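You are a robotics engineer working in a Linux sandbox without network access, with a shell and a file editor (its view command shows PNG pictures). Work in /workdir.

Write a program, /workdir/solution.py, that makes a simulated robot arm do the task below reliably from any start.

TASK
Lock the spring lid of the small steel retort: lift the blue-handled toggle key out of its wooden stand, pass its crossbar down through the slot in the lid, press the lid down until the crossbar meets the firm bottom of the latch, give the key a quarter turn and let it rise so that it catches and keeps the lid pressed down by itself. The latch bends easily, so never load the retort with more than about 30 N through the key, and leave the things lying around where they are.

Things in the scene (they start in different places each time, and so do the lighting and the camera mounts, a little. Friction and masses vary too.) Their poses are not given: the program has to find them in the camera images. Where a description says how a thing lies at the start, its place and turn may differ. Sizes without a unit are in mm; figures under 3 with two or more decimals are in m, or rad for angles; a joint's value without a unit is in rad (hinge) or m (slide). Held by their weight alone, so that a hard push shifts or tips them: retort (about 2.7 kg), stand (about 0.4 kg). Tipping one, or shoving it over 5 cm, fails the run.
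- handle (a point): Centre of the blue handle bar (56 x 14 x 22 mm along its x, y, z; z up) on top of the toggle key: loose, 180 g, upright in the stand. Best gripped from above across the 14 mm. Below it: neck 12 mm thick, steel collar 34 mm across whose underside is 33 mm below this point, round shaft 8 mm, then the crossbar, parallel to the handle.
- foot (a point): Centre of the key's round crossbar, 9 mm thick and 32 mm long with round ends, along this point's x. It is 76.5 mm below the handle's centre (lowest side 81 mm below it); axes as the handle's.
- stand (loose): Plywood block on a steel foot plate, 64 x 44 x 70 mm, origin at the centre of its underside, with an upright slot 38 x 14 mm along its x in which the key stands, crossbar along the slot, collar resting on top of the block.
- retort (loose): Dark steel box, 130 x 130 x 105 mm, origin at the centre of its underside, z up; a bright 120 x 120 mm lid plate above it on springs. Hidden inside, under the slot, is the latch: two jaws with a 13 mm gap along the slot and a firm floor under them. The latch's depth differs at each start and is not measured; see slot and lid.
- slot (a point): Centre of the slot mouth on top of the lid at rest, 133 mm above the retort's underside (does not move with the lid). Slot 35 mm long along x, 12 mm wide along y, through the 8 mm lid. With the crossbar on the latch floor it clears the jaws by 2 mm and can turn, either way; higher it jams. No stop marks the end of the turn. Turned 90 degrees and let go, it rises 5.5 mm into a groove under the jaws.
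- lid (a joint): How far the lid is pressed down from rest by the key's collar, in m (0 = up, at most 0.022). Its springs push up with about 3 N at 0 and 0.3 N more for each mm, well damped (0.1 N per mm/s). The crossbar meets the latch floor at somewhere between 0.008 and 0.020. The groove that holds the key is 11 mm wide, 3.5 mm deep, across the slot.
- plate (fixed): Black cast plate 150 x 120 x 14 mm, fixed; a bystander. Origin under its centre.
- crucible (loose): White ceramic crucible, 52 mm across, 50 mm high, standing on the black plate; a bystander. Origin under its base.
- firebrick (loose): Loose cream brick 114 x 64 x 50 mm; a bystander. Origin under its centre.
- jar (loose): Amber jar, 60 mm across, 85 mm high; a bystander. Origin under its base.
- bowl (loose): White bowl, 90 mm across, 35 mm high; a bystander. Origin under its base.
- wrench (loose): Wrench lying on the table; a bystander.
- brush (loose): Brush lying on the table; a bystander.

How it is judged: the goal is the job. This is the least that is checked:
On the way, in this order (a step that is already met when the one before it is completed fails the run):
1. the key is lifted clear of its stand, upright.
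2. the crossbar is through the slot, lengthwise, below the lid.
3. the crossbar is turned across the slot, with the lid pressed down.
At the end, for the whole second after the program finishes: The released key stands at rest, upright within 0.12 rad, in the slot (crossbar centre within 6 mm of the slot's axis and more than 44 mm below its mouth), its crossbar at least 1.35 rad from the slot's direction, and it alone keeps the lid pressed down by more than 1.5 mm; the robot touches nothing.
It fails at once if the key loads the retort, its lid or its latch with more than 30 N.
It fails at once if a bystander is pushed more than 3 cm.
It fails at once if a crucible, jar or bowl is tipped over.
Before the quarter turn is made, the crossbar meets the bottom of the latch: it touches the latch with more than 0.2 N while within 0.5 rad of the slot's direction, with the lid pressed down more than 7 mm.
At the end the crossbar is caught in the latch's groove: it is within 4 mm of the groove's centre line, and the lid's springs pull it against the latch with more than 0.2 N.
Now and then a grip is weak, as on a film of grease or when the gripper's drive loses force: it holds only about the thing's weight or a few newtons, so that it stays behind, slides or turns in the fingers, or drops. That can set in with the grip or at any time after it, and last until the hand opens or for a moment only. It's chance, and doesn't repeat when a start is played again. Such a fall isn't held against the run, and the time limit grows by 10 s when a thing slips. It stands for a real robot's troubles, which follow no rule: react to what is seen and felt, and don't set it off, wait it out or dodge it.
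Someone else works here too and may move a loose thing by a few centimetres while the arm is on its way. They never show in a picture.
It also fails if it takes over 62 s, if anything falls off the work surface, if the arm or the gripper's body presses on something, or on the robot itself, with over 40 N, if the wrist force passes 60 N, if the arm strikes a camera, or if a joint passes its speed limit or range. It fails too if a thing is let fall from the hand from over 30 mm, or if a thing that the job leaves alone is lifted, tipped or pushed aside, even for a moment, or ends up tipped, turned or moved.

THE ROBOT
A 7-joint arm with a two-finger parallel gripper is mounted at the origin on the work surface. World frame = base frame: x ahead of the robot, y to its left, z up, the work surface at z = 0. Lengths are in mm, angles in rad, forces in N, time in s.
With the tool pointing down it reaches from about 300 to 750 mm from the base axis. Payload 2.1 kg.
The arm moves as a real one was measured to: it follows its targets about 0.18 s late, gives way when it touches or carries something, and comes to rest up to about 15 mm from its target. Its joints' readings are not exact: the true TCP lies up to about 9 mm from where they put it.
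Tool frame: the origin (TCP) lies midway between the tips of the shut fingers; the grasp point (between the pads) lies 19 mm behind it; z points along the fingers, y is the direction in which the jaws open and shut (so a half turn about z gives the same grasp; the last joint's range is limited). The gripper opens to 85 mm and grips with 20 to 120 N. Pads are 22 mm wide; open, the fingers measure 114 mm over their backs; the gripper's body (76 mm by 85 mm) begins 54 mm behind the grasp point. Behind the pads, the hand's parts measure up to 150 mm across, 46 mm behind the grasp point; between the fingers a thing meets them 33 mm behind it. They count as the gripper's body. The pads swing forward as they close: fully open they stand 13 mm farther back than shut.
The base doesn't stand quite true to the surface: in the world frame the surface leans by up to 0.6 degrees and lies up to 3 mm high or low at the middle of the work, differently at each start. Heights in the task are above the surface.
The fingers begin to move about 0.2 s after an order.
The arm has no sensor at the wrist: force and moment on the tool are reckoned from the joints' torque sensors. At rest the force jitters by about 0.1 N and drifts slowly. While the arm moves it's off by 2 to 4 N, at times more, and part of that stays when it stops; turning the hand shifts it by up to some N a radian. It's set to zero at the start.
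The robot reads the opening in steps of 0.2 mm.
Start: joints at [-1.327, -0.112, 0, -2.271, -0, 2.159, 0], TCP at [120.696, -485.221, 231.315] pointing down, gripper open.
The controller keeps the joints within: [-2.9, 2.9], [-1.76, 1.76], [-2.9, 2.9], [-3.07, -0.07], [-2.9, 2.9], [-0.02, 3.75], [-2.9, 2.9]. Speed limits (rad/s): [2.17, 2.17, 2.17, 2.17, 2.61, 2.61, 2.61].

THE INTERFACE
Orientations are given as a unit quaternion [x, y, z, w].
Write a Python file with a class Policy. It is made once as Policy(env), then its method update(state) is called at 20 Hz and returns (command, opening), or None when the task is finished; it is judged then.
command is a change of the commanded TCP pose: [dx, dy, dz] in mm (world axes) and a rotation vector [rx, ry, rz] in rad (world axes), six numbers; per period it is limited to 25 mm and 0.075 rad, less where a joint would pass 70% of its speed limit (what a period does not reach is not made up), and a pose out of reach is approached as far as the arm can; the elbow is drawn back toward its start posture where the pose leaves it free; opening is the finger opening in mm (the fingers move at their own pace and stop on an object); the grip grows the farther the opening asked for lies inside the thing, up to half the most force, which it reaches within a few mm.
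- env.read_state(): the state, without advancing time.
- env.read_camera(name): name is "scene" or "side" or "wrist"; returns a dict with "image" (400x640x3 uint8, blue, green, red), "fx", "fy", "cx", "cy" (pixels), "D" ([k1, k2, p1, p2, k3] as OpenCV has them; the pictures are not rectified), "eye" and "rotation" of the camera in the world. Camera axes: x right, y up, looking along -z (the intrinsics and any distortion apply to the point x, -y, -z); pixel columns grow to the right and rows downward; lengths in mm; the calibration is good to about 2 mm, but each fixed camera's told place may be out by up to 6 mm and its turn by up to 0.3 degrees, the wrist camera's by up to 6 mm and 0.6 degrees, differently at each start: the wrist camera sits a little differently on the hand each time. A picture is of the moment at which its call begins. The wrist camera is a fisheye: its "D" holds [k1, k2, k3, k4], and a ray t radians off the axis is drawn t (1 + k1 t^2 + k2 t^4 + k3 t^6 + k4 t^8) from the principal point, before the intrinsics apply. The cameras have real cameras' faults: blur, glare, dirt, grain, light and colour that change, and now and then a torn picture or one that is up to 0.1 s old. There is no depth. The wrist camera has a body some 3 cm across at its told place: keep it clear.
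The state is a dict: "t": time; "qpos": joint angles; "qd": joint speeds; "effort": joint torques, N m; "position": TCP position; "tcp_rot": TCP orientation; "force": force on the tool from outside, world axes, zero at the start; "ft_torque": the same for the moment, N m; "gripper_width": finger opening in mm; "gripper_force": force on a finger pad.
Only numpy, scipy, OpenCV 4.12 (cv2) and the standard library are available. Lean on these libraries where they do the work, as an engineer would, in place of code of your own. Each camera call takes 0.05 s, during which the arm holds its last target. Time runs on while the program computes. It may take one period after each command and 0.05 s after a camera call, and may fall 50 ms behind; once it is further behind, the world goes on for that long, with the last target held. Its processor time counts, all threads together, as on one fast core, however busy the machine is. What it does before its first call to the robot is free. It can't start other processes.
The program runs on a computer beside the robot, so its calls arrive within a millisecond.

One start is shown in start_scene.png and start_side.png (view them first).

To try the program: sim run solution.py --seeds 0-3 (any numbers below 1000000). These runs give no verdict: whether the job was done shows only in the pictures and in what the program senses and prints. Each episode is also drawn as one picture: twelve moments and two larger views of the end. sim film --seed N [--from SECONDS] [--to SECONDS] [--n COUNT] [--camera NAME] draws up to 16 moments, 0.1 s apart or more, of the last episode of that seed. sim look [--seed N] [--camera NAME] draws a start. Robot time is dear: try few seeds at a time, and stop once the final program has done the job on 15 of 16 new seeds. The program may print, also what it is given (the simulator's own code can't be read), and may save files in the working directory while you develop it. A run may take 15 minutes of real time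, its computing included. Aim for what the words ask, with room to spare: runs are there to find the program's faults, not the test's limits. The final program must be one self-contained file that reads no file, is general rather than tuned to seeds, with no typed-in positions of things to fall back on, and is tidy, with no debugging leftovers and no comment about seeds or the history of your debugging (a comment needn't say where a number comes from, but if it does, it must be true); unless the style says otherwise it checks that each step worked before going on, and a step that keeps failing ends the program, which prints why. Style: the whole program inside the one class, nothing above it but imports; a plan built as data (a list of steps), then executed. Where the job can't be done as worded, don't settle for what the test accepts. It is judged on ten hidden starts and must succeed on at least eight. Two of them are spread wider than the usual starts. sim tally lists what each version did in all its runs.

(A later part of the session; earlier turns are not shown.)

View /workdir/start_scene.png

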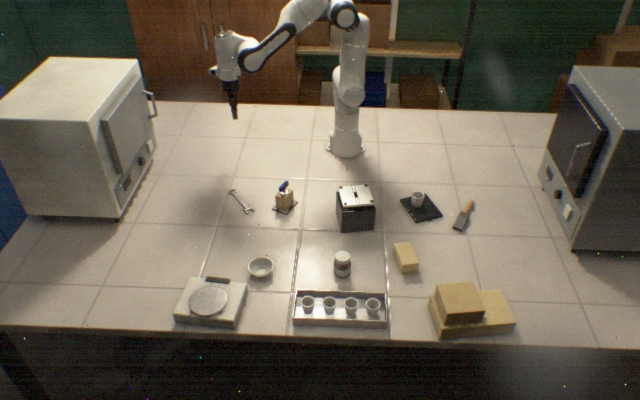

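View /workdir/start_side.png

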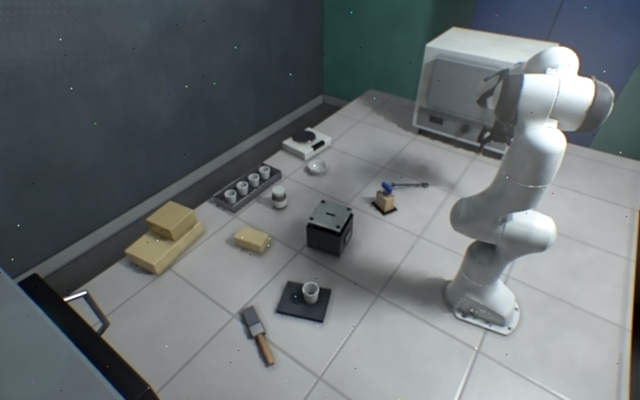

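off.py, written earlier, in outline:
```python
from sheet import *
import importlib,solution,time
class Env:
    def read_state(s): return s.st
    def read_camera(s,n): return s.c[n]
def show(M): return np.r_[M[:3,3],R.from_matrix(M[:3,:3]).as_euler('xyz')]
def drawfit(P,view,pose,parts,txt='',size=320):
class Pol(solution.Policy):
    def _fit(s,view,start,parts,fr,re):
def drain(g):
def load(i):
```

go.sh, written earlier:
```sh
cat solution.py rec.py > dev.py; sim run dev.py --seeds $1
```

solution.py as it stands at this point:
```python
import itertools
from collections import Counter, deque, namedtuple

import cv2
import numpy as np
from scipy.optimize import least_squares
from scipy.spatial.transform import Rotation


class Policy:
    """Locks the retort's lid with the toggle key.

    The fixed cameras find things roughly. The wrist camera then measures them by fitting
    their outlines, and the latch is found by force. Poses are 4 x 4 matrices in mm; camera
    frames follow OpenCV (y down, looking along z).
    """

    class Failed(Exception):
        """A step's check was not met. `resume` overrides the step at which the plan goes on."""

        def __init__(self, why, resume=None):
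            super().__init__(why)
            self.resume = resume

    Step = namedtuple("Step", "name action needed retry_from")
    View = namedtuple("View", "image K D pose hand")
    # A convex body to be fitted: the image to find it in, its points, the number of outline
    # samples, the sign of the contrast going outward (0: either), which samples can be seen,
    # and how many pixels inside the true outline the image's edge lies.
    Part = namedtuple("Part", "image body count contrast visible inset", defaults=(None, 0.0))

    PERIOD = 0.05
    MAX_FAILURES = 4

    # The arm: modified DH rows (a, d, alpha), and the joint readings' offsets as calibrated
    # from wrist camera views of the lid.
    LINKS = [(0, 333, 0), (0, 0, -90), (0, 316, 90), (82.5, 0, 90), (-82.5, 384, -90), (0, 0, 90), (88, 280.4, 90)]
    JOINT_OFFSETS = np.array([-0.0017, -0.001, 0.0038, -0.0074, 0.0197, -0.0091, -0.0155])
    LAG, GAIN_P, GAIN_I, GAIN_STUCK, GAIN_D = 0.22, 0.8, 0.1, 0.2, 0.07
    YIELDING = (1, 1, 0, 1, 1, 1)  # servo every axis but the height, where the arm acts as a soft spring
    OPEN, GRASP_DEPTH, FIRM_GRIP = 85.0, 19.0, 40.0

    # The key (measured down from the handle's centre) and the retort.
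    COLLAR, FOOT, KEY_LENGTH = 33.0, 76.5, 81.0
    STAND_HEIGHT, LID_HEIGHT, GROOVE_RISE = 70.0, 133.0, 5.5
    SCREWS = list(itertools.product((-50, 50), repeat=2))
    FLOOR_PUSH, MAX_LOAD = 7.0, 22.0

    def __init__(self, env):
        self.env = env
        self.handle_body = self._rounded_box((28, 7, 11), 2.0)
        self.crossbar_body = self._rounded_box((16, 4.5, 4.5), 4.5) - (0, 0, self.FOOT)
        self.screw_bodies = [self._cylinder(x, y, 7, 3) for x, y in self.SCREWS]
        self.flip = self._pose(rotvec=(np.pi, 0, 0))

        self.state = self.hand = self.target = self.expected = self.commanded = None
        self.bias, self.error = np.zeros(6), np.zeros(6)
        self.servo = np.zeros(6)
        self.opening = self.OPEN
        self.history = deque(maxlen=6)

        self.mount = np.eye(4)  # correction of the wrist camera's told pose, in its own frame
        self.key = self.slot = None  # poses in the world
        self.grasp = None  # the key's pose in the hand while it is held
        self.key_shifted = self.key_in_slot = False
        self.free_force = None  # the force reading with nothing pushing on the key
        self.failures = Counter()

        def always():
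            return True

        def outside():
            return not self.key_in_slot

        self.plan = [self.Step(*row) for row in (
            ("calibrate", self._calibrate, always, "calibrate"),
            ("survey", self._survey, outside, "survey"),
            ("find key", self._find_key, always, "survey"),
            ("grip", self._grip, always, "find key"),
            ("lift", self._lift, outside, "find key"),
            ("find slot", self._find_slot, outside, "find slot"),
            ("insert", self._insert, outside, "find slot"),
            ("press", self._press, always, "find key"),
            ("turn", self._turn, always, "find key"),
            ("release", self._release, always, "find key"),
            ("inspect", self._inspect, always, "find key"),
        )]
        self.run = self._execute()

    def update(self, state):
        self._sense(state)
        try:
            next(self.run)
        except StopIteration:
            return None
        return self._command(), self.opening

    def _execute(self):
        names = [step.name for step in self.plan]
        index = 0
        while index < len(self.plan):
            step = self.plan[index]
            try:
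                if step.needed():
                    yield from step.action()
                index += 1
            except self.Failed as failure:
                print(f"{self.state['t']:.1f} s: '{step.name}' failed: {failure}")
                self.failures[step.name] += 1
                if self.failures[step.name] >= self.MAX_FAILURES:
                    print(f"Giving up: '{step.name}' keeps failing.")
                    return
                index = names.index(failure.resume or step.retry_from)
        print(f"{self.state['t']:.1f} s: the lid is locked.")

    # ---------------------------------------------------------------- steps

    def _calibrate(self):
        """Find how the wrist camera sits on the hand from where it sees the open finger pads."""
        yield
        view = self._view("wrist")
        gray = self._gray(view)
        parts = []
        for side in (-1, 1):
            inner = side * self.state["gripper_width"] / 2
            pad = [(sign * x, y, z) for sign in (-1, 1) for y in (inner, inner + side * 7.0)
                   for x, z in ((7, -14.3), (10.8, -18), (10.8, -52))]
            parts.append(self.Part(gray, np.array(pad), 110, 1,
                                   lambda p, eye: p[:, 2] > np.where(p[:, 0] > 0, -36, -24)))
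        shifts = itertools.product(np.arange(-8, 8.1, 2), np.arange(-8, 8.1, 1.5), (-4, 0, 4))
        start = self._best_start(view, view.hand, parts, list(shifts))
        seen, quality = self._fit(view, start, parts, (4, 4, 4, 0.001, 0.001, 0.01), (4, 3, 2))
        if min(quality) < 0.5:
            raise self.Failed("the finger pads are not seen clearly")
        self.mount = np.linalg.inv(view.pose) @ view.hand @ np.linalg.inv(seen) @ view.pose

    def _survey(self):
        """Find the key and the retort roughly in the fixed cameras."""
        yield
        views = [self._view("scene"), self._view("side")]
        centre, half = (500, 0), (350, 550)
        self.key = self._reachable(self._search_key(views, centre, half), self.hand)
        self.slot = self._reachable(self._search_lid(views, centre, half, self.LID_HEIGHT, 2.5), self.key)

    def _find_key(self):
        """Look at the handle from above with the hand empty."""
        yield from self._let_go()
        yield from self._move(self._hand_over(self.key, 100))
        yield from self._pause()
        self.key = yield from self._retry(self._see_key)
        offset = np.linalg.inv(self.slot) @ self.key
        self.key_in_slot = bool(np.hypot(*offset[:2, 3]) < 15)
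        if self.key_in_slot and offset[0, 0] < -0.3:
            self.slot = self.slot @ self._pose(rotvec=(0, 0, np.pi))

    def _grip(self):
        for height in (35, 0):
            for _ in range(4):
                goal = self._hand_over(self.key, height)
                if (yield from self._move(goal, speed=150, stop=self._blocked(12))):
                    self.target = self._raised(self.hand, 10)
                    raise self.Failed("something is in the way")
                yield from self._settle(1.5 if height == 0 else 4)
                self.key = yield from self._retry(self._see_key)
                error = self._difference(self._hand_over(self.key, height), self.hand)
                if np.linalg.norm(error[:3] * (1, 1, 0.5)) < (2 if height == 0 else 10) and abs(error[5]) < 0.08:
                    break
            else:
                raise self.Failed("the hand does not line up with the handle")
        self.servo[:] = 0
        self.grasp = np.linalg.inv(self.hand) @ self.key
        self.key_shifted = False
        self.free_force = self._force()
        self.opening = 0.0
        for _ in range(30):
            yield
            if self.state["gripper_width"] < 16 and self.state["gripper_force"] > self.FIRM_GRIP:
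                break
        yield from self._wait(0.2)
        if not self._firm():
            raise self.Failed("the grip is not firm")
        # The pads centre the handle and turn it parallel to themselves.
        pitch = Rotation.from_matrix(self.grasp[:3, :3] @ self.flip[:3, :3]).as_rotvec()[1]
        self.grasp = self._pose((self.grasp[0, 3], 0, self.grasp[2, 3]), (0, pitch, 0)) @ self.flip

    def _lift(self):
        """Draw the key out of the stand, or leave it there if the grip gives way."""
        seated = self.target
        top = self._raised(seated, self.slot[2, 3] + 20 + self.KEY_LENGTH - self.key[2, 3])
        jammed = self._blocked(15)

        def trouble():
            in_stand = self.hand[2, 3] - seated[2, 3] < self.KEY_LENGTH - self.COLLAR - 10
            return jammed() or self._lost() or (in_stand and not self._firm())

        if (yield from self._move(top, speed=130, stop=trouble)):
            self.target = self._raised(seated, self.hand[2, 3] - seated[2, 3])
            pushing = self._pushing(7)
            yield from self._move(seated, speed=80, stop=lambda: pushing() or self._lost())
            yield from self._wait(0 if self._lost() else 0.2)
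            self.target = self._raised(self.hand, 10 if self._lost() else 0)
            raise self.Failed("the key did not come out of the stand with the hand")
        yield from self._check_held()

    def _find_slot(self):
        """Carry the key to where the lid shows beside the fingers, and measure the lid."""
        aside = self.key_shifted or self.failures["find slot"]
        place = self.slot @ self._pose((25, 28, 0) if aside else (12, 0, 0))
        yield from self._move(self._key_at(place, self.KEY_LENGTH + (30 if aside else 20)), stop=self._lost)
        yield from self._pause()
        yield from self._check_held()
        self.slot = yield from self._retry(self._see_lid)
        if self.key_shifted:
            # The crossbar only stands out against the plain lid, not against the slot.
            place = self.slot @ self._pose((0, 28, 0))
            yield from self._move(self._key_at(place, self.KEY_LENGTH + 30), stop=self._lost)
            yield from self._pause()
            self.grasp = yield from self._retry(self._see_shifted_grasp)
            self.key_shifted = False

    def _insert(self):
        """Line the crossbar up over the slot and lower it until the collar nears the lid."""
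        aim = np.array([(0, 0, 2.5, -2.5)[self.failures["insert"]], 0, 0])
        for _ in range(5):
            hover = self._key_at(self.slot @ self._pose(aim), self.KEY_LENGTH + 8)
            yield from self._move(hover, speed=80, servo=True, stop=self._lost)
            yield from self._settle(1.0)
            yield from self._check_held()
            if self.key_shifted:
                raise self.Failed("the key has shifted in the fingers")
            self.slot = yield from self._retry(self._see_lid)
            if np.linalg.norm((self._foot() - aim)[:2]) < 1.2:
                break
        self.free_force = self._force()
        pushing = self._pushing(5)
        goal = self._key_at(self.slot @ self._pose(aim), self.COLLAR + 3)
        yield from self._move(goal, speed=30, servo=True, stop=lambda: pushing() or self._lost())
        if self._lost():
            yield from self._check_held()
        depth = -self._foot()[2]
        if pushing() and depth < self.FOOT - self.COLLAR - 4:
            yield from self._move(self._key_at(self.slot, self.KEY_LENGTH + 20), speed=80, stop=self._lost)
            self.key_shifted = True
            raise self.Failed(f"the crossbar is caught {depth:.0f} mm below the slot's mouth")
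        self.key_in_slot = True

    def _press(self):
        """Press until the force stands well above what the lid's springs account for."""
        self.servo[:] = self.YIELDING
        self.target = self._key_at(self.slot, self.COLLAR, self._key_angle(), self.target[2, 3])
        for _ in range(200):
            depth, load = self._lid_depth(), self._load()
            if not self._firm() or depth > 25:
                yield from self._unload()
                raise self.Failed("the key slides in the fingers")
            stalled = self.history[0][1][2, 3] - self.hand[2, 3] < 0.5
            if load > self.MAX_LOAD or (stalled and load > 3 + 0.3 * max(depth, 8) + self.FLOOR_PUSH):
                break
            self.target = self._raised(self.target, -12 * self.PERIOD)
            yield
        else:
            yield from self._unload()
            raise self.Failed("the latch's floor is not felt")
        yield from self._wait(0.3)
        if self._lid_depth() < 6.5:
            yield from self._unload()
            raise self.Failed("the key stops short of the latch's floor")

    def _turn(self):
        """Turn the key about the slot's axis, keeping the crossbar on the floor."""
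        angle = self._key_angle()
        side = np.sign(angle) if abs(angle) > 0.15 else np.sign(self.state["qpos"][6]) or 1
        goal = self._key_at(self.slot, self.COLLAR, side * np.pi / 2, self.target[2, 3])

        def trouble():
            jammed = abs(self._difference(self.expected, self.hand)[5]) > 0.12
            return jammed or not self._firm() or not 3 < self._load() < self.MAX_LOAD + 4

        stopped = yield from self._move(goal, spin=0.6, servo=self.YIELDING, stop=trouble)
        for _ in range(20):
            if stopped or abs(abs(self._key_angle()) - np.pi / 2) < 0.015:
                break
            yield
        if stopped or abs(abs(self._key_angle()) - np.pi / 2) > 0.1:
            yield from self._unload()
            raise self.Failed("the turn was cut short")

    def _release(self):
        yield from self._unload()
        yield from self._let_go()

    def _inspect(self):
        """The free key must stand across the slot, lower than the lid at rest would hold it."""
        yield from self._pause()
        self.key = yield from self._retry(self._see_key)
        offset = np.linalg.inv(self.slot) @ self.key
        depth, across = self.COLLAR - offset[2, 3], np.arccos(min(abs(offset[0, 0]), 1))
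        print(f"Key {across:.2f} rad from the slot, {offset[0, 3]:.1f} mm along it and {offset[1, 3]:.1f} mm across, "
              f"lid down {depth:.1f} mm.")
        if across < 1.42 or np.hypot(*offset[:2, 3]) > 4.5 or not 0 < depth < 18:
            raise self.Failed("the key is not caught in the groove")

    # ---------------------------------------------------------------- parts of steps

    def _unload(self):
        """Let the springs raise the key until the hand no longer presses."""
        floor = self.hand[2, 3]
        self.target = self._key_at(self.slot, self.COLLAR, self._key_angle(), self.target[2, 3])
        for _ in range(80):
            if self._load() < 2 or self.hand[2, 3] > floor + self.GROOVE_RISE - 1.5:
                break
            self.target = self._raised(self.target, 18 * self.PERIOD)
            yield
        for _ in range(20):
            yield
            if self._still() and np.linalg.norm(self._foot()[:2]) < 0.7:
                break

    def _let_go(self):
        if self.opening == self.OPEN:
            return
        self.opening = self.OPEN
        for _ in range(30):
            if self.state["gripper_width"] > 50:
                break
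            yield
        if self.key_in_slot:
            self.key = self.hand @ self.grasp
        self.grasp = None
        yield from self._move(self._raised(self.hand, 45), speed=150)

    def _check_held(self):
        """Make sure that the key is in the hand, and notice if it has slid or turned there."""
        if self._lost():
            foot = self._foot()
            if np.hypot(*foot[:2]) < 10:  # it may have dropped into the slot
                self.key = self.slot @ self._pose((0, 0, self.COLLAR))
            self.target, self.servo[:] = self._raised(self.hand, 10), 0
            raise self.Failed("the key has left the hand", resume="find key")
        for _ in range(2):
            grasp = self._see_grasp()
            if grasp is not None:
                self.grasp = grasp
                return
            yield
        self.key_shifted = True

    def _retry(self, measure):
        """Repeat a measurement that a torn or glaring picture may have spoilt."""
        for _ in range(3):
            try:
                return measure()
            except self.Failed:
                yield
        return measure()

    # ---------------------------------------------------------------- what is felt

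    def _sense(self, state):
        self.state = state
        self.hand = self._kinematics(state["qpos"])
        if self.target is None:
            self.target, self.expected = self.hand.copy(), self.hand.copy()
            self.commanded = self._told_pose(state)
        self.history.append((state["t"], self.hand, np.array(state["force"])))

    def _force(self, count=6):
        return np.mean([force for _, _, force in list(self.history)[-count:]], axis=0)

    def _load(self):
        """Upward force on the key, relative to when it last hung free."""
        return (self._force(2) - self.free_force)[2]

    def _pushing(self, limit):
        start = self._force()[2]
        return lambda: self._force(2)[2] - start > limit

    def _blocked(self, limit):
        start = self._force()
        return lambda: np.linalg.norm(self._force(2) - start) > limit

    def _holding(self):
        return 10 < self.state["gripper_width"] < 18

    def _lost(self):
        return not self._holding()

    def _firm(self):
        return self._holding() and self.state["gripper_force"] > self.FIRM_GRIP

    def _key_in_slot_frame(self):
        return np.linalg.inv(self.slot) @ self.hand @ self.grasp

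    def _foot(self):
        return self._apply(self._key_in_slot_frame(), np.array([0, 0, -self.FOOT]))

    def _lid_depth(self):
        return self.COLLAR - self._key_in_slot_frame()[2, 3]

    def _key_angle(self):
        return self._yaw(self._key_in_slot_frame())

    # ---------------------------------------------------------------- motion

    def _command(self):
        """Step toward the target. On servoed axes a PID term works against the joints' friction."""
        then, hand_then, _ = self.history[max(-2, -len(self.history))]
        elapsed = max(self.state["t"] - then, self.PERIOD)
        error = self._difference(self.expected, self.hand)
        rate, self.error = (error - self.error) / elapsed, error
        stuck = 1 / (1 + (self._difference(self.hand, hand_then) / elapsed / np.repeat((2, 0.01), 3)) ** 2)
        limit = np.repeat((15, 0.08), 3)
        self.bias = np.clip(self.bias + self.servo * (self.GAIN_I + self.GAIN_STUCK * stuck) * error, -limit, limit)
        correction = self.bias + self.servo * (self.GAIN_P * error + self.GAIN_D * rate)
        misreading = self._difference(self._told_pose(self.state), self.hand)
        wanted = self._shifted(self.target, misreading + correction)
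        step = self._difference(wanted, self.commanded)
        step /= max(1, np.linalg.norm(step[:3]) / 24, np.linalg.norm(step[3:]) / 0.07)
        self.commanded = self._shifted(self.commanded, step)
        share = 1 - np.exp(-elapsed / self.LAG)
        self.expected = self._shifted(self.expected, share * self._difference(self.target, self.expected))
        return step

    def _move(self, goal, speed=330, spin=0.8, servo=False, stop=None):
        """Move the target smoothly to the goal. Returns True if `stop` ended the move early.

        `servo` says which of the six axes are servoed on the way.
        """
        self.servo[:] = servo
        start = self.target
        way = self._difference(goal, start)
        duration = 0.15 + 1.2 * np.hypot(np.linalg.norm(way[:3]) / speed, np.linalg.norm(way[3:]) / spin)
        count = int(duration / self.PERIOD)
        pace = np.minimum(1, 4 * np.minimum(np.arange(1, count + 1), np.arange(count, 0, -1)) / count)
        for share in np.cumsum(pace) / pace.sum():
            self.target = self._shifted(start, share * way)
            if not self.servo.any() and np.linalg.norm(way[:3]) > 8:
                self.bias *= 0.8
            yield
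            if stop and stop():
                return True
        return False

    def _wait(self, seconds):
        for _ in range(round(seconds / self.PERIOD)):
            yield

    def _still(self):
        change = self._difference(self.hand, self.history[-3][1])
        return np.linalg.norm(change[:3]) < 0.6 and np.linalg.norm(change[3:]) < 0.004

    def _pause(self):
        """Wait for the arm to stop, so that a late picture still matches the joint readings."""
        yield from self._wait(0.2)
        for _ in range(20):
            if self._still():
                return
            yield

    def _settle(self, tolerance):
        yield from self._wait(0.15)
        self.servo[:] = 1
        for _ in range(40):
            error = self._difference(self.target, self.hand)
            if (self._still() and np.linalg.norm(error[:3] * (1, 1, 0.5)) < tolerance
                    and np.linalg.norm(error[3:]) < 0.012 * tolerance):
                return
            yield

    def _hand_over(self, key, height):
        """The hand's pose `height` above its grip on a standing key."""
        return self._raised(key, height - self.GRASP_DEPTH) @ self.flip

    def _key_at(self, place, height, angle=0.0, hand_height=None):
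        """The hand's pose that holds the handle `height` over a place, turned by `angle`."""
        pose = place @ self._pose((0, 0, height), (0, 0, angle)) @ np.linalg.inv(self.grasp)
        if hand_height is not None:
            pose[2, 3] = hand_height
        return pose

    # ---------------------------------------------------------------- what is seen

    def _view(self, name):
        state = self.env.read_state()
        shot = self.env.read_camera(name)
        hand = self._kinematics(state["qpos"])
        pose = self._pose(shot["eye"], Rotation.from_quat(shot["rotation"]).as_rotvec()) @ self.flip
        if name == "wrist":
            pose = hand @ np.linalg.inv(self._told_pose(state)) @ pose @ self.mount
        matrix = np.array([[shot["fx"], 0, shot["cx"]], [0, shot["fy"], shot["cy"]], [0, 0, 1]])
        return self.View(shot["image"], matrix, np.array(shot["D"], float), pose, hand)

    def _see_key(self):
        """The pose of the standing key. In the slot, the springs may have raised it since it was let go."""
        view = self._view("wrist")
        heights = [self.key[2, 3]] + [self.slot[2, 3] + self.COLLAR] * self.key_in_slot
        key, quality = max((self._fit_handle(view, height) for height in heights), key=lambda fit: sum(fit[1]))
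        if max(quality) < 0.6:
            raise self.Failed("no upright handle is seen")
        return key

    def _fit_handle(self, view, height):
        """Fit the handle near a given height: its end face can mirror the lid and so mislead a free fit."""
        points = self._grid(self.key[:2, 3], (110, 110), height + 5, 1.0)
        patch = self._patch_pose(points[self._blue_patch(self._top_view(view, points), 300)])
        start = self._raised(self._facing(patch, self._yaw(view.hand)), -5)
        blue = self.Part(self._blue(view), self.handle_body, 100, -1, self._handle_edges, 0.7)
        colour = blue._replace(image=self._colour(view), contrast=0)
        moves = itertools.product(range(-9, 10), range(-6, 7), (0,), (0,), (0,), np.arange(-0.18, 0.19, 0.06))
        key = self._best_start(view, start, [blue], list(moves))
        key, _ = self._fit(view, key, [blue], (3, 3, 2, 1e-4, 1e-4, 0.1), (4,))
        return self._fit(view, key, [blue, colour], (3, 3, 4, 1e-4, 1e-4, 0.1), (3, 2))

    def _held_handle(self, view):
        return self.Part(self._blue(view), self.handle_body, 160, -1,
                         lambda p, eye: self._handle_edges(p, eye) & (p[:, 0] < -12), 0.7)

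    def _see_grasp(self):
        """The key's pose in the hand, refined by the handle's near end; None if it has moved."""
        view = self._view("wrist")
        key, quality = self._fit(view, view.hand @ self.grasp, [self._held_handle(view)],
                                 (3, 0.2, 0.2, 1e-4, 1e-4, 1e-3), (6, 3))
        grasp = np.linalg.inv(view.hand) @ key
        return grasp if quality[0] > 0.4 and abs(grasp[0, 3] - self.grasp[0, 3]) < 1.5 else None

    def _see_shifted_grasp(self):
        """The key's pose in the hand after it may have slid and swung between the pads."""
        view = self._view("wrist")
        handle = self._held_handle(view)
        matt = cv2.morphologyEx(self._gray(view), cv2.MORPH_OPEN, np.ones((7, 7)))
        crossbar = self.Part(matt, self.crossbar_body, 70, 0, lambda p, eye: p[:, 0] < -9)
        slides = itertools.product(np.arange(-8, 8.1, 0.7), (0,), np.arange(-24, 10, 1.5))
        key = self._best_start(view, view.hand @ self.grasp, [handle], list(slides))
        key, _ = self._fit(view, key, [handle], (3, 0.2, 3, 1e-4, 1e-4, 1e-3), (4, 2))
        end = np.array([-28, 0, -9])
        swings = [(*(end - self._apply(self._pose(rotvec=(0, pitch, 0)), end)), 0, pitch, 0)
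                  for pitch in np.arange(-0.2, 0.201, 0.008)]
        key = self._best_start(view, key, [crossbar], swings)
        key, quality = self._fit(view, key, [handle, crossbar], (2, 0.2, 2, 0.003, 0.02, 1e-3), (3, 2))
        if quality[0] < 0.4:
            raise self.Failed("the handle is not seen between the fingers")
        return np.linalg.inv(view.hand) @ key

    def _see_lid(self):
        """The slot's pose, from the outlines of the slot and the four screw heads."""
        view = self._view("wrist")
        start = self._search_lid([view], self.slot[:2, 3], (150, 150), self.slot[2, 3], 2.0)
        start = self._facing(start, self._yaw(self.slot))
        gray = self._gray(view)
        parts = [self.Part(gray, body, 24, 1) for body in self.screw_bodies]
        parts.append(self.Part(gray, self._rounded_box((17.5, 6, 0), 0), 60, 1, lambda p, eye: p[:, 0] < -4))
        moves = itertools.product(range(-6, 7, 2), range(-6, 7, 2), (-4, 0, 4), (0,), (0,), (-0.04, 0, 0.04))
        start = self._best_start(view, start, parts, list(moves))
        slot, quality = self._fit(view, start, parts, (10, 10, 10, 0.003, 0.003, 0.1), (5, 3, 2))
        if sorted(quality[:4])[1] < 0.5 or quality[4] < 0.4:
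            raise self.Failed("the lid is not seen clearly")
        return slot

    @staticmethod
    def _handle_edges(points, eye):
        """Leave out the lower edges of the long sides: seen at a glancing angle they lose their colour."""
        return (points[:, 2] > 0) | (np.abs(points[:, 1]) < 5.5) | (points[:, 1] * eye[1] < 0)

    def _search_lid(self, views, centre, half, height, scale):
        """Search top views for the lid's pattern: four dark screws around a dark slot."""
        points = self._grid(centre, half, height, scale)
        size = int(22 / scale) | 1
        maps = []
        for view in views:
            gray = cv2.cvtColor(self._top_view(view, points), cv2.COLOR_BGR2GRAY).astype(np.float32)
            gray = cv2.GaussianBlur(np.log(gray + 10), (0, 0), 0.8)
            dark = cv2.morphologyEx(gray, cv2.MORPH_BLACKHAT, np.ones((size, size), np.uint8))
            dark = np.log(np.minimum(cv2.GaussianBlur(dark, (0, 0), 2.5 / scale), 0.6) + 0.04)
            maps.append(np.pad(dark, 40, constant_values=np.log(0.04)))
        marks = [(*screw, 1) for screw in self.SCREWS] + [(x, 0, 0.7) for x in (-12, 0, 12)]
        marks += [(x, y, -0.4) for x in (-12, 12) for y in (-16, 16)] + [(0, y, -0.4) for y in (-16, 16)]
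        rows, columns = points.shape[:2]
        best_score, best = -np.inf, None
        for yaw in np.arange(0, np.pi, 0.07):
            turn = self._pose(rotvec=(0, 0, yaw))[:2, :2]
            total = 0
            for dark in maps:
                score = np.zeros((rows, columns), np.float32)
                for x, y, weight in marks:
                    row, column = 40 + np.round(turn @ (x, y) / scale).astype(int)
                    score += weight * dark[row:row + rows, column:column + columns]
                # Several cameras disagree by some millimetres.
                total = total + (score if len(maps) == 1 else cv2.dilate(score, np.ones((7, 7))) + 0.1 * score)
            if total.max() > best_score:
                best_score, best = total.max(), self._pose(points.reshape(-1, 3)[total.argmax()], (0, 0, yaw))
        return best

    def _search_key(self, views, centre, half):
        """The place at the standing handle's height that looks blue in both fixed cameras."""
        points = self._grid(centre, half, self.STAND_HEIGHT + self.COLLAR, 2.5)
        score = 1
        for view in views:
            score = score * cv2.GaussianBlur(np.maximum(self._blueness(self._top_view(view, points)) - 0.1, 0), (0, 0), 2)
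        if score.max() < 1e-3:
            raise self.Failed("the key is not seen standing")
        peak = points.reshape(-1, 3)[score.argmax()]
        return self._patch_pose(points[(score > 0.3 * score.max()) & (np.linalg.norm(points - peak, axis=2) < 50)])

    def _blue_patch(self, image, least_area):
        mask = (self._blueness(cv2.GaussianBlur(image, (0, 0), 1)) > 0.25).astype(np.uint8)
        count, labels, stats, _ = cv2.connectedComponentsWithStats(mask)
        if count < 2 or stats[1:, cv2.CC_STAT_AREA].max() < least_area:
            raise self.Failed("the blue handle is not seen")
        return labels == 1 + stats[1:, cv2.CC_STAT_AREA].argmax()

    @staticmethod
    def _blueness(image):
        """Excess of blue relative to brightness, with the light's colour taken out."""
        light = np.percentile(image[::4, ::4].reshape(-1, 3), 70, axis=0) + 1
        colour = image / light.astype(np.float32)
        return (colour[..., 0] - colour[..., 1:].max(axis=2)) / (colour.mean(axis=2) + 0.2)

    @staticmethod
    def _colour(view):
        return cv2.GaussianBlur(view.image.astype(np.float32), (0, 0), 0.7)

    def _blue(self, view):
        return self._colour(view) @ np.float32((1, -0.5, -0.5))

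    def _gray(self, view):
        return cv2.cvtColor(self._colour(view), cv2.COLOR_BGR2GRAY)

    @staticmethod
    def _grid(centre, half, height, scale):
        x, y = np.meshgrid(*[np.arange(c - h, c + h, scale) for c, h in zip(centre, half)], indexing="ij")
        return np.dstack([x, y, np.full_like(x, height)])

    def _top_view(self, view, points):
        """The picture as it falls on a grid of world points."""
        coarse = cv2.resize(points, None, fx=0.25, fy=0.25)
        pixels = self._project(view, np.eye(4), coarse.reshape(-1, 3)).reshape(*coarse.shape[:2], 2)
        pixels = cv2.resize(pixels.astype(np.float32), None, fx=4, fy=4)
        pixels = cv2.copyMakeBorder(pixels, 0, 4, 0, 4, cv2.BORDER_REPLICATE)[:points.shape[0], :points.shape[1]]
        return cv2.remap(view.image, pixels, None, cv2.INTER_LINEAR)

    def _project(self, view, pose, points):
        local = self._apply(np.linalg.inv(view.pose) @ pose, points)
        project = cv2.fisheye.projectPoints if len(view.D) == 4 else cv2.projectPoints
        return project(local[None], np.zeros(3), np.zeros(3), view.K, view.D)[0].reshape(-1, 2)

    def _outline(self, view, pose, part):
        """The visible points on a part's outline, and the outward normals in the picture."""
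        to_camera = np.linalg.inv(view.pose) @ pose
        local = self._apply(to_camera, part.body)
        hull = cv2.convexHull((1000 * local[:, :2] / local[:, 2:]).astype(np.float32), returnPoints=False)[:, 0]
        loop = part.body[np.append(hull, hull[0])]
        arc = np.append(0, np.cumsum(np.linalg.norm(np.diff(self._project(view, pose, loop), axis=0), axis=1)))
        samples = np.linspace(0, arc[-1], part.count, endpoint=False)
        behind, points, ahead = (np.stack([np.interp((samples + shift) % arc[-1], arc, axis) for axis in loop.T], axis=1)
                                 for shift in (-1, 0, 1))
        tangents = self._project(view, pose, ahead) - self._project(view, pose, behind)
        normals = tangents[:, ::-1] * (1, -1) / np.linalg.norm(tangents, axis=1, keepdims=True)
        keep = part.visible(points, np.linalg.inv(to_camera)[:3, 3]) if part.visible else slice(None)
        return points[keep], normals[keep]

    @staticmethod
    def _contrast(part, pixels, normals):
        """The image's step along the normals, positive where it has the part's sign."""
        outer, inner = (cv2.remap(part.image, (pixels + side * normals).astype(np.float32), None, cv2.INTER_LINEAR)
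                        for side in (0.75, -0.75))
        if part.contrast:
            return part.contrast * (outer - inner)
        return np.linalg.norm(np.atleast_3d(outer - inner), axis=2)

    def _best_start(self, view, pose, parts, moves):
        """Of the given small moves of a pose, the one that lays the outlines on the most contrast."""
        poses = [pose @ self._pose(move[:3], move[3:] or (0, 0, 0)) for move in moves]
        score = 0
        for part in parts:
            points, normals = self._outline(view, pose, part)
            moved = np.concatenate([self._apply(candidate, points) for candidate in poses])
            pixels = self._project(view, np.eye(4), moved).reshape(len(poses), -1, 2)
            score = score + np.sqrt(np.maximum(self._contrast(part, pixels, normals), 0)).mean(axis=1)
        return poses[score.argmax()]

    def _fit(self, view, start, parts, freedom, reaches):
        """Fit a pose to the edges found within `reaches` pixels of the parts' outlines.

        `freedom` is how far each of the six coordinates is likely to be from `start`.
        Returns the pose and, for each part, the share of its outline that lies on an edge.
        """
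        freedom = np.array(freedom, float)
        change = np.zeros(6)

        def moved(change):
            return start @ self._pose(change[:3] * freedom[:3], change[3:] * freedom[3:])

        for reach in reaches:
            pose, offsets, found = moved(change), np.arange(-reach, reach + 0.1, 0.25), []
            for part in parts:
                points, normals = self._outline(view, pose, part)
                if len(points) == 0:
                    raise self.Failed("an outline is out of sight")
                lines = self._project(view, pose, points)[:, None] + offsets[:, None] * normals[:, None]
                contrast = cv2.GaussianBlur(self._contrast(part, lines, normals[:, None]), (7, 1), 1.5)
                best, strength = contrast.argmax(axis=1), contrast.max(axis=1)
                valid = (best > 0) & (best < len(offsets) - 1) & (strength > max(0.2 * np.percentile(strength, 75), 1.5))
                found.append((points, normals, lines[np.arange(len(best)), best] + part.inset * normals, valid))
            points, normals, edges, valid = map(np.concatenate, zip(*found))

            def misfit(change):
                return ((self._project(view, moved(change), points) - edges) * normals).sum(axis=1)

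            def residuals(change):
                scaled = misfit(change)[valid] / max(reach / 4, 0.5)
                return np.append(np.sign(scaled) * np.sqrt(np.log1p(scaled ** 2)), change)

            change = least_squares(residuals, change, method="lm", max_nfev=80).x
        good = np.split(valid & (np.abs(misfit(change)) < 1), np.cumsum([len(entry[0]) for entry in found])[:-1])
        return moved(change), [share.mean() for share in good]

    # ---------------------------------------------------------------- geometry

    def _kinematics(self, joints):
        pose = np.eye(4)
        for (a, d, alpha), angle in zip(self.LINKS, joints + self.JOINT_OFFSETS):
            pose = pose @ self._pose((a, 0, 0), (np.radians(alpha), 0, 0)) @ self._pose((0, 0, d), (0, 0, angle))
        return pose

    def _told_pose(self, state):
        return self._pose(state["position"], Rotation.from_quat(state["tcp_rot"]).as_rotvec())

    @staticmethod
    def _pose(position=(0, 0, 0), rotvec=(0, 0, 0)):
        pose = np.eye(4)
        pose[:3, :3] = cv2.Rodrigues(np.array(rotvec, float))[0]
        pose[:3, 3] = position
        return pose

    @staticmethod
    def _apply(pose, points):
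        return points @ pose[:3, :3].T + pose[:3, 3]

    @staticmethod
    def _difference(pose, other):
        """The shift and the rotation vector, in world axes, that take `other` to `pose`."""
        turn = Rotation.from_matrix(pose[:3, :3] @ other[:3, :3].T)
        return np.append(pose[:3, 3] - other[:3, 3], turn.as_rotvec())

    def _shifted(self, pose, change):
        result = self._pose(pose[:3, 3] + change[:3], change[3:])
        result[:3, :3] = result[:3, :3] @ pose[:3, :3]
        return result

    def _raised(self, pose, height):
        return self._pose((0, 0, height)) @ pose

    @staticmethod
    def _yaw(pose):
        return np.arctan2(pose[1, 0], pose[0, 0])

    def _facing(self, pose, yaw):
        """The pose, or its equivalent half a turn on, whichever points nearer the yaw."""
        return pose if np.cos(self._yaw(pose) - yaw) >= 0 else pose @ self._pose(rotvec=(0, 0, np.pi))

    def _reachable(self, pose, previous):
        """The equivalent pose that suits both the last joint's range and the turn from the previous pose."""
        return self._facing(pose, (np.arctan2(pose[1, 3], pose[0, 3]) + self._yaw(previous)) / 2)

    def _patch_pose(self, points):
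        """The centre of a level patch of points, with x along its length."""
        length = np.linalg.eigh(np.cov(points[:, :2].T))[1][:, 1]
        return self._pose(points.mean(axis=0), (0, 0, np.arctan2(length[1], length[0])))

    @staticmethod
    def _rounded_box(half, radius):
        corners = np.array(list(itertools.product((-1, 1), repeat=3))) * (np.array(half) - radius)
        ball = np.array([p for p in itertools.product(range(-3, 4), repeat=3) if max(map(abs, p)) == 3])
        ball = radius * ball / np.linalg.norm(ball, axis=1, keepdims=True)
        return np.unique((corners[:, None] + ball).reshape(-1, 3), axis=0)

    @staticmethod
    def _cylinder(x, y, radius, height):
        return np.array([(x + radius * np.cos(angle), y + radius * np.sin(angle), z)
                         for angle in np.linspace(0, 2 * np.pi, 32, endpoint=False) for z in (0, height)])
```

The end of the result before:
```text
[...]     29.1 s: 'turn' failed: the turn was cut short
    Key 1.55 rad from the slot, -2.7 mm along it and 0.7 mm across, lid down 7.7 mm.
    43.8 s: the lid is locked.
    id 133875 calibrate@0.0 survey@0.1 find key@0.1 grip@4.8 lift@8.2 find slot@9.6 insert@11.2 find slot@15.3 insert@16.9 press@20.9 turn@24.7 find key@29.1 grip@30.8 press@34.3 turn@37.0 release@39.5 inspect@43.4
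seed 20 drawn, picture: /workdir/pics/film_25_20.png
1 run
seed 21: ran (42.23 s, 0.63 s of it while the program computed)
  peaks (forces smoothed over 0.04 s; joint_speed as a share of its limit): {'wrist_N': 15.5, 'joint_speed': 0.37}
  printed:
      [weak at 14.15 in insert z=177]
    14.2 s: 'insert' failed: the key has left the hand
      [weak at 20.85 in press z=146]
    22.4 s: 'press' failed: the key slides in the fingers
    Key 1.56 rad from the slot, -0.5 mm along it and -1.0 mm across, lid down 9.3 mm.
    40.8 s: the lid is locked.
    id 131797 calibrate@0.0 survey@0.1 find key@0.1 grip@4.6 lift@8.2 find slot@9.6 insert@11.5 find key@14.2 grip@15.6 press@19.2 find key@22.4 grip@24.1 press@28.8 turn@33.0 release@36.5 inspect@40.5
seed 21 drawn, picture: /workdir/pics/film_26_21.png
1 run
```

```bash
cd /workdir; python3 -c "
from off import *
for i in (131591,130787,133875,131760):
    L,_=load(i);print(i)
    idx=[k for k,l in enumerate(L) if l['step']=='turn'][-1];p=[k for k,l in enumerate(L) if l['step']=='press'][0]
    for l in [L[p+5],L[p+40]]+L[idx-70:idx:35]+L[idx:idx+75:4]:
        if l['grasp'] is None: continue
        M=np.linalg.inv(l['slot'])@l['hand']@l['grasp'];print('%.1f'%l['t'],l['step'],(M@[0,0,-76.5,1])[:3].round(1),(l['hand']-l['target'])[:3,3].round(1),l['bias'][:3].round(1),(l['bias'][3:]*1000).round(),(l['force']-l['free']).round(1),l['gripper_width'])
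"
```

```text
131591
15.3 press [  0.1   0.  -40.1] [ 0.1 -0.   4. ] [ 0.6  0.8 -0. ] [ 15. -15.  16.] [-0.7  0.5  1.3] 13.053
17.0 press [  0.7   0.2 -51.6] [ 0.6 -0.1 13.5] [-4.4  1.5 -0. ] [17.  1. 15.] [-0.6  0.5  6. ] 13.053
18.5 press [  0.7   0.2 -54.6] [ 0.6 -0.1 24.9] [-10.    2.6  -0. ] [20. 18. 15.] [-2.3 -1.2 14.4] 13.053
20.3 turn [  0.8   0.4 -54.7] [ 0.9  0.1 24.8] [-15.    1.7  -0. ] [23. 42. 19.] [-0.6  3.3 16.9] 13.053
22.0 turn [  0.6   0.8 -54.8] [ 0.9  0.4 24.7] [-15.    0.1  -0. ] [11. 55. 16.] [-2.3  3.4 21.4] 13.053
22.2 release [  0.5   0.8 -54.8] [ 0.8  0.4 21.1] [-15.   -0.4  -0. ] [ 9. 56. 16.] [-0.4  2.8 20. ] 13.053
22.4 release [  0.5   0.8 -54.7] [ 0.8  0.4 17.6] [-15.   -0.8  -0. ] [ 7. 56. 14.] [ 1.1  2.5 16.8] 13.053
22.6 release [  0.3   0.7 -54.7] [ 0.7  0.4 14. ] [-15.   -1.3  -0. ] [ 5. 56. 12.] [ 1.8  2.1 13.6] 13.053
22.8 release [ -0.4   0.5 -54.6] [ 0.1  0.5 10.5] [-15.   -1.8  -0. ] [ 2. 55.  9.] [ 2.8  2.7 12.7] 13.053
23.0 release [ -1.    0.2 -54.5] [-0.4  0.5  7. ] [-14.9  -2.4  -0. ] [-1. 51.  6.] [ 1.7  1.5 11.1] 13.053
23.2 release [ -2.   -0.4 -54.4] [-1.4  0.4  3.5] [-14.3  -2.8  -0. ] [-5. 46.  4.] [1.4 1.2 8.6] 13.053
23.4 release [ -2.3  -0.6 -54.3] [-1.7  0.3 -0. ] [-12.9  -3.2  -0. ] [-9. 36.  3.] [0.4 2.2 5.3] 13.053
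23.6 release [ -2.2  -0.7 -53.7] [-1.7  0.3 -3. ] [-10.9  -3.5  -0. ] [-12.  25.   1.] [-0.6  2.9  4.4] 13.053
23.8 release [ -2.   -0.6 -52. ] [-1.6  0.2 -4.9] [-9.  -3.8 -0. ] [-14.  18.  -2.] [-1.5  2.4  3.7] 13.053
24.0 release [ -1.5  -0.7 -49.9] [-1.3 -0.  -4.6] [-7.7 -3.9 -0. ] [-16.  14.  -4.] [-1.5  2.5  3.1] 13.053
24.2 release [ -1.4  -0.7 -49. ] [-1.3 -0.  -3.8] [-6.2 -3.9 -0. ] [-17.   9.  -7.] [ 0.1  2.6 -0.5] 13.053
24.4 release [ -1.4  -0.7 -49. ] [-1.3  0.  -3.8] [-4.6 -3.9 -0. ] [-17.   4.  -8.] [-0.3  2.4 -0.5] 13.053
24.6 release [ -1.4  -0.7 -49. ] [-1.3  0.  -3.8] [-3.  -3.9 -0. ] [-17.  -1.  -9.] [-0.4  2.3 -0.2] 13.053
24.8 release [ -1.4  -0.7 -49. ] [-1.3  0.  -3.7] [-1.5 -3.9 -0. ] [-17.  -6. -10.] [-1.1  2.4 -0.6] 13.053
25.0 release [ -1.3  -0.7 -49. ] [-1.2  0.  -3.7] [-0.  -3.9 -0. ] [-17. -11. -10.] [-1.7  2.2 -0.8] 13.053
25.2 release [ -0.8  -0.6 -48.9] [-0.8 -0.1 -3.6] [ 1.1 -3.9 -0. ] [-16. -15. -10.] [-1.1  1.2  1.6] 19.006999999999998
25.4 release [  1.7  -0.2 -48.2] [ 1.2 -0.8 -2.9] [ 0.4 -3.4 -0. ] [-14. -13.  -9.] [-1.3  0.3  1.7] 48.777
130787
17.1 press [  0.    0.1 -39.9] [0.  0.  4.2] [-0.2  1.9  0.4] [22. -9. 17.] [0.  2.2 2.2] 13.053
18.9 press [  0.4   0.3 -51.1] [ 0.5  0.1 14. ] [-4.   1.2  0.4] [17.  4. 14.] [-0.1  1.3  5.9] 13.053
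20.2 press [  0.4   0.3 -55.1] [ 0.4  0.1 23.2] [-7.9  0.5  0.4] [11. 15. 13.] [-1.2 -0.4 14.1] 13.053
22.0 turn [ -0.2   1.2 -55.1] [ 0.4  1.  23.2] [-11.4  -7.2   0.4] [-9. 29. 27.] [-0.6 -0.2 14. ] 13.053
23.8 turn [  0.5  -0.3 -55.2] [ 0.3 -0.4 23.1] [-15.   -7.    0.4] [-13.  39.  23.] [ 1.   0.7 17. ] 13.053
23.9 release [  0.4  -0.3 -55.2] [ 0.3 -0.4 19.5] [-15.   -6.5   0.4] [-13.  39.  22.] [ 1.8  0.8 16.2] 13.053
24.1 release [  0.4  -0.3 -55.2] [ 0.3 -0.4 15.9] [-15.   -6.    0.4] [-13.  40.  19.] [ 2.9  0.8 13.8] 13.053
24.4 release [  0.4  -0.4 -55.1] [ 0.2 -0.5 12.4] [-15.   -5.4   0.4] [-12.  40.  15.] [ 3.9  0.8 11.8] 13.053
24.6 release [  0.1  -0.5 -55. ] [-0.  -0.5  8.9] [-15.   -4.9   0.4] [-12.  40.  12.] [3.9 0.8 9.5] 13.053
24.8 release [ -1.   -1.3 -54.9] [-1.2 -0.7  5.4] [-14.6  -4.2   0.4] [-11.  38.   9.] [ 4.7 -1.1  7.3] 13.053
24.9 release [ -1.6  -1.8 -54.8] [-1.8 -0.8  1.9] [-13.6  -3.3   0.4] [-9. 33.  5.] [ 5.5 -0.6  6.3] 13.053
25.1 release [ -1.7  -1.8 -54. ] [-1.9 -0.9 -0.9] [-11.6  -2.3   0.4] [-7. 26.  2.] [4.1 0.6 5.5] 13.053
25.4 release [ -1.6  -1.8 -52.4] [-1.8 -0.8 -2.9] [-9.4 -1.3  0.4] [-5. 21. -1.] [3.1 1.3 4.8] 13.053
25.6 release [ -1.5  -1.7 -50.5] [-1.8 -0.8 -2.8] [-7.2 -0.3  0.4] [-3. 17. -5.] [2.3 0.1 3.6] 13.053
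25.8 release [ -1.4  -1.6 -49.7] [-1.7 -0.8 -2. ] [-5.2  0.7  0.4] [-1. 14. -8.] [2.5 0.3 4.1] 13.053
25.9 release [ -1.4  -1.6 -49.7] [-1.7 -0.8 -2. ] [-3.1  1.7  0.4] [  0.  10. -12.] [2.4 0.3 4. ] 13.053
26.1 release [ -1.3  -1.5 -49.6] [-1.7 -0.8 -1.9] [-1.2  2.6  0.4] [  2.   7. -14.] [2.  0.5 3.4] 13.053
26.4 release [ -1.3  -1.5 -49.6] [-1.6 -0.8 -1.9] [0.8 3.5 0.4] [  4.   4. -15.] [1.9 0.2 2.9] 13.053
26.6 release [ -1.2  -1.5 -49.6] [-1.6 -0.7 -1.9] [2.6 4.4 0.4] [  6.   1. -16.] [ 1.2 -0.4  1.9] 13.053
26.8 release [ -1.2  -1.3 -49.5] [-1.5 -0.6 -1.8] [4.4 5.2 0.4] [  8.  -2. -16.] [0.3 0.5 3.3] 19.006999999999998
26.9 release [ -0.2   1.5 -47.7] [ 0.4  1.5 -0. ] [4.5 4.8 0.4] [  9.  -1. -17.] [2.2 1.7 2.5] 48.777
133875
21.2 press [  0.1   0.  -40.4] [0.1 0.  3.7] [0.2 1.4 0.1] [ 20. -12.  17.] [0.5 0.6 0.4] 13.053
22.9 press [  0.6   0.  -51.1] [ 0.5  0.  14. ] [-4.5  0.9  0.1] [19.  4. 16.] [1.4 0.6 6.5] 13.053
36.0 press [  0.3   0.5 -56.8] [ 0.2  0.4 18.6] [-1.1 -0.2 -0.3] [-11.   5.  -6.] [ 0.3 -2.4  9.6] 13.053
37.7 turn [  0.9   0.2 -57.1] [ 0.8  0.4 26.7] [-3.3 -4.5 -0.3] [-7. 32. 18.] [-0.4 -0.1 15.9] 13.053
39.5 turn [  1.1  -0.8 -57.2] [ 1.1 -0.8 26.6] [-14.7   2.2  -0.3] [20. 53. 11.] [ 2.4 -5.  16.5] 13.053
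39.7 release [  1.1  -0.8 -57.2] [ 1.1 -0.8 23. ] [-15.    3.1  -0.3] [20. 54. 10.] [ 1.6 -4.6 17.3] 13.053
39.9 release [  1.1  -0.7 -57.2] [ 1.1 -0.8 19.5] [-15.    4.   -0.3] [20. 55.  7.] [ 2.6 -4.3 16.3] 13.053
40.1 release [  1.   -0.7 -57.1] [ 1.  -0.7 15.9] [-15.    4.9  -0.3] [19. 55.  5.] [ 4.  -4.3 13.6] 13.053
40.3 release [  0.7  -0.5 -57. ] [ 0.8 -0.5 12.4] [-15.    5.6  -0.3] [19. 55.  3.] [ 5.4 -4.2 11.8] 13.053
40.5 release [ -0.4   0.2 -57. ] [-0.1  0.1  8.8] [-15.    5.7  -0.3] [18. 53. -0.] [ 7.  -3.9 10.5] 13.053
40.7 release [ -1.4   0.6 -56.9] [-1.   0.5  5.3] [-14.6   5.4  -0.3] [17. 49. -4.] [ 5.8 -3.2  7.3] 13.053
40.9 release [ -2.1   0.8 -56.7] [-1.6  0.7  1.8] [-13.7   4.7  -0.3] [16. 43. -8.] [ 6.1 -2.4  6.9] 13.053
41.1 release [ -2.2   0.8 -56.1] [-1.7  0.7 -1.1] [-11.8   4.   -0.3] [ 14.  33. -12.] [ 4.3 -2.9  6.3] 13.053
41.3 release [ -2.    0.8 -54.4] [-1.6  0.7 -3.1] [-9.9  3.2 -0.3] [ 13.  25. -16.] [ 4.4 -2.3  4.8] 13.053
41.5 release [ -1.9   0.8 -52.4] [-1.6  0.6 -2.8] [-8.   2.4 -0.3] [ 11.  20. -18.] [ 3.8 -1.1  2.9] 13.053
41.7 release [ -1.9   0.8 -51.5] [-1.6  0.6 -1.9] [-6.1  1.6 -0.3] [ 10.  15. -19.] [ 4.7 -1.6  0.5] 13.053
41.9 release [ -1.9   0.8 -51.5] [-1.6  0.6 -1.9] [-4.2  0.8 -0.3] [  8.   9. -20.] [ 5.4 -1.5  0.4] 13.053
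42.1 release [ -1.9   0.8 -51.5] [-1.6  0.6 -1.9] [-2.3  0.1 -0.3] [  7.   3. -19.] [ 5.2 -1.7  0.2] 13.053
42.3 release [ -1.8   0.8 -51.5] [-1.5  0.6 -1.9] [-0.5 -0.7 -0.3] [  5.  -3. -19.] [ 3.8 -2.   0.4] 13.053
42.5 release [ -1.7   0.8 -51.5] [-1.4  0.7 -1.9] [ 1.2 -1.5 -0.3] [  4.  -8. -18.] [ 3.7 -2.1  0.3] 13.053
42.7 release [ -1.3   0.7 -51.4] [-1.1  0.6 -1.8] [ 2.6 -2.2 -0.3] [  2. -12. -17.] [ 3.4 -2.8 -0.5] 19.006999999999998
42.9 release [  0.9   0.  -50.8] [ 0.8 -0.1 -1.2] [ 2.2 -2.3 -0.3] [  0. -10. -15.] [ 4.4 -1.3  0.9] 48.777
131760
15.9 press [  0.   -0.  -39.9] [ 0.  -0.   4.2] [ 0.2 -3.   1.3] [-14. -12.  -9.] [-0.4  1.   0.9] 13.053
17.6 press [  0.4   0.  -50.5] [ 0.4 -0.  14.6] [-2.9 -2.7  1.3] [-13.  -0.  -8.] [-2.   2.7  5.7] 13.053
20.4 press [  0.3   0.  -62.7] [ 0.2  0.  33. ] [-8.  -3.1  1.3] [-13.  18.  -8.] [-3.2  2.2 16.6] 13.053
22.2 turn [  0.9   0.1 -62.7] [ 0.9 -0.1 33. ] [-14.7  -4.5   1.3] [-2. 44. 28.] [ 1.   1.  15.6] 13.053
23.9 turn [ -0.2  -0.5 -62.7] [-0.3 -0.5 33. ] [-13.6  -1.1   1.3] [ 2. 53. 25.] [ 2.  -2.2 16.6] 13.053
24.1 release [ -0.2  -0.5 -62.7] [-0.3 -0.4 29.4] [-13.3  -0.5   1.3] [ 2. 53. 23.] [ 1.7 -1.5 17.2] 13.053
24.3 release [ -0.3  -0.6 -62.8] [-0.3 -0.4 25.7] [-13.   -0.    1.3] [ 2. 52. 19.] [ 1.6 -1.9 18.4] 13.053
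24.5 release [ -0.3  -0.7 -62.7] [-0.3 -0.4 22.2] [-12.6   0.5   1.3] [ 4. 52. 15.] [ 2.1 -1.7 16.2] 13.053
24.7 release [ -0.3  -0.8 -62.6] [-0.3 -0.4 18.7] [-12.3   1.    1.3] [ 7. 51. 10.] [ 3.5 -1.4 14.7] 13.053
24.9 release [ -0.4  -0.7 -62.5] [-0.4 -0.4 15.2] [-12.    1.4   1.3] [11. 48.  8.] [ 4.  -0.8 12.5] 13.053
25.1 release [ -0.6  -0.6 -62.4] [-0.5 -0.3 11.6] [-11.5   1.9   1.3] [14. 45.  9.] [ 3.5 -1.  11.2] 13.053
25.3 release [ -1.1  -0.5 -62.3] [-0.9 -0.2  8.2] [-10.9   2.2   1.3] [16. 41. 11.] [ 4.2 -0.8  9.6] 13.053
25.5 release [ -1.2  -0.4 -61.8] [-1.  -0.2  5.1] [-9.8  2.4  1.3] [17. 36. 16.] [ 3.9 -1.1  8. ] 13.053
25.7 release [ -1.2  -0.4 -60.1] [-1.  -0.2  3.2] [-8.6  2.6  1.3] [17. 32. 18.] [ 1.3 -1.6  5.8] 13.053
25.9 release [ -1.3  -0.3 -58.1] [-1.1 -0.1  3.4] [-7.5  2.7  1.3] [18. 28. 20.] [ 1.7 -1.9  5.1] 13.053
26.1 release [ -1.3  -0.3 -57.1] [-1.2 -0.1  4.4] [-6.1  2.8  1.3] [18. 24. 20.] [ 2.4 -2.4  4.3] 13.053
26.3 release [ -1.3  -0.3 -57.1] [-1.2 -0.1  4.4] [-4.7  2.8  1.3] [18. 21. 20.] [ 1.8 -2.5  4.7] 13.053
26.5 release [ -1.3  -0.3 -57.1] [-1.1 -0.1  4.4] [-3.4  2.9  1.3] [18. 17. 20.] [ 1.5 -2.3  4.7] 13.053
26.7 release [ -1.3  -0.3 -57.1] [-1.1 -0.1  4.4] [-2.   3.   1.3] [18. 14. 20.] [ 1.1 -2.5  4.9] 13.053
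26.9 release [ -1.2  -0.2 -57.1] [-1.1 -0.   4.4] [-0.8  3.   1.3] [17. 10. 20.] [ 0.6 -2.4  5.1] 13.053
27.1 release [ -1.3  -0.1 -57.3] [-1.1  0.1  4.2] [0.5 3.1 1.3] [17.  7. 20.] [ 2.4 -1.2  1.1] 19.006999999999998
27.3 release [ -1.6   1.6 -57.8] [-1.1  1.8  3.7] [1.8 2.3 1.3] [16.  2. 19.] [ 1.1 -0.9  2. ] 48.777
```

```bash
cd /workdir; python3 - <<'E'
exec(open('ed.py').read())
rep('''        limit = np.repeat((15, 0.08), 3)
        self.bias = np.clip(self.bias + self.servo * (self.GAIN_I + self.GAIN_STUCK * stuck) * error, -limit, limit)
''','''        # In contact small errors cannot be removed, and summing them would only strain the key.
        slack = np.repeat((1.0, 0.008), 3) * (not self.servo[2])
        growth = (self.GAIN_I + self.GAIN_STUCK * stuck) * (error - np.clip(error, -slack, slack))
        limit = np.repeat((15, 0.08), 3)
        self.bias = np.clip(self.bias + self.servo * growth, -limit, limit)
''')
rep('''            self.target = self._shifted(start, share * way)
''','''            self.target = self._shifted(start, share * way)
            reach = (1 - share) * np.hypot(*start[:2, 3]) + share * np.hypot(*goal[:2, 3])
            self.target[:2, 3] *= reach / np.hypot(*self.target[:2, 3])  # swing round the base, not past it
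''')
rep("speed=330","speed=300")
rep('''        for _ in range(20):
            yield
            if self._still() and np.linalg.norm(self._foot()[:2]) < 0.7:
                break
''','''        yield from self._pause()
''')
rep('''        floor = self.hand[2, 3]
        self.target = self._key_at(self.slot, self.COLLAR, self._key_angle(), self.target[2, 3])''','''        floor = self.hand[2, 3]
        self.target = self._key_at(self.slot, self.COLLAR, self._key_angle(), self.target[2, 3])''')
rep("np.pi / 2) < 0.015:","np.pi / 2) < 0.02:")
save()
E
sh go.sh 22-24
```

```text
seed 22: ran (52.53 s, 0.78 s of it while the program computed)
  peaks (forces smoothed over 0.04 s; joint_speed as a share of its limit): {'wrist_N': 15.01, 'joint_speed': 0.24}
  printed:
    Key 1.54 rad from the slot, 3.1 mm along it and 4.9 mm across, lid down -1.9 mm.
    27.5 s: 'inspect' failed: the key is not caught in the groove
    Key 1.55 rad from the slot, 1.4 mm along it and 3.5 mm across, lid down -1.0 mm.
    39.8 s: 'inspect' failed: the key is not caught in the groove
    Key 1.55 rad from the slot, 0.8 mm along it and 1.4 mm across, lid down 6.5 mm.
    51.1 s: the lid is locked.
    id 131467 calibrate@0.0 survey@0.1 find key@0.1 grip@4.7 lift@8.3 find slot@9.7 insert@11.9 press@16.5 turn@20.6 release@24.0 inspect@27.1 find key@27.5 grip@28.4 press@32.1 turn@35.6 release@35.8 inspect@39.2 find key@39.8 grip@40.7 press@44.2 turn@47.4 release@47.5 inspect@50.7
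seed 23: ran (27.71 s, 0.11 s of it while the program computed)
  peaks (forces smoothed over 0.04 s; joint_speed as a share of its limit): {'wrist_N': 14.67, 'joint_speed': 0.24}; upsets: ['retort was moved 27 mm at 8.6 s']
  printed:
    11.2 s: 'insert' failed: the lid is not seen clearly
    Key 1.55 rad from the slot, -1.3 mm along it and -1.4 mm across, lid down 5.7 mm.
    26.3 s: the lid is locked.
    id 131198 calibrate@0.0 survey@0.1 find key@0.1 grip@3.3 lift@6.6 find slot@7.9 insert@9.9 find slot@11.2 insert@11.8 press@15.9 turn@19.6 release@23.0 inspect@26.0
seed 24: ran (26.12 s, 0.12 s of it while the program computed)
  peaks (forces smoothed over 0.04 s; joint_speed as a share of its limit): {'wrist_N': 14.19, 'joint_speed': 0.24}; upsets: ['retort was moved 35 mm at 5.3 s']
  printed:
    Key 1.56 rad from the slot, -1.5 mm along it and 1.6 mm across, lid down 5.6 mm.
    24.7 s: the lid is locked.
    id 130079 calibrate@0.0 survey@0.1 find key@0.1 grip@3.4 lift@6.9 find slot@8.3 insert@10.4 press@14.0 turn@17.8 release@21.3 inspect@24.3
3 run
```

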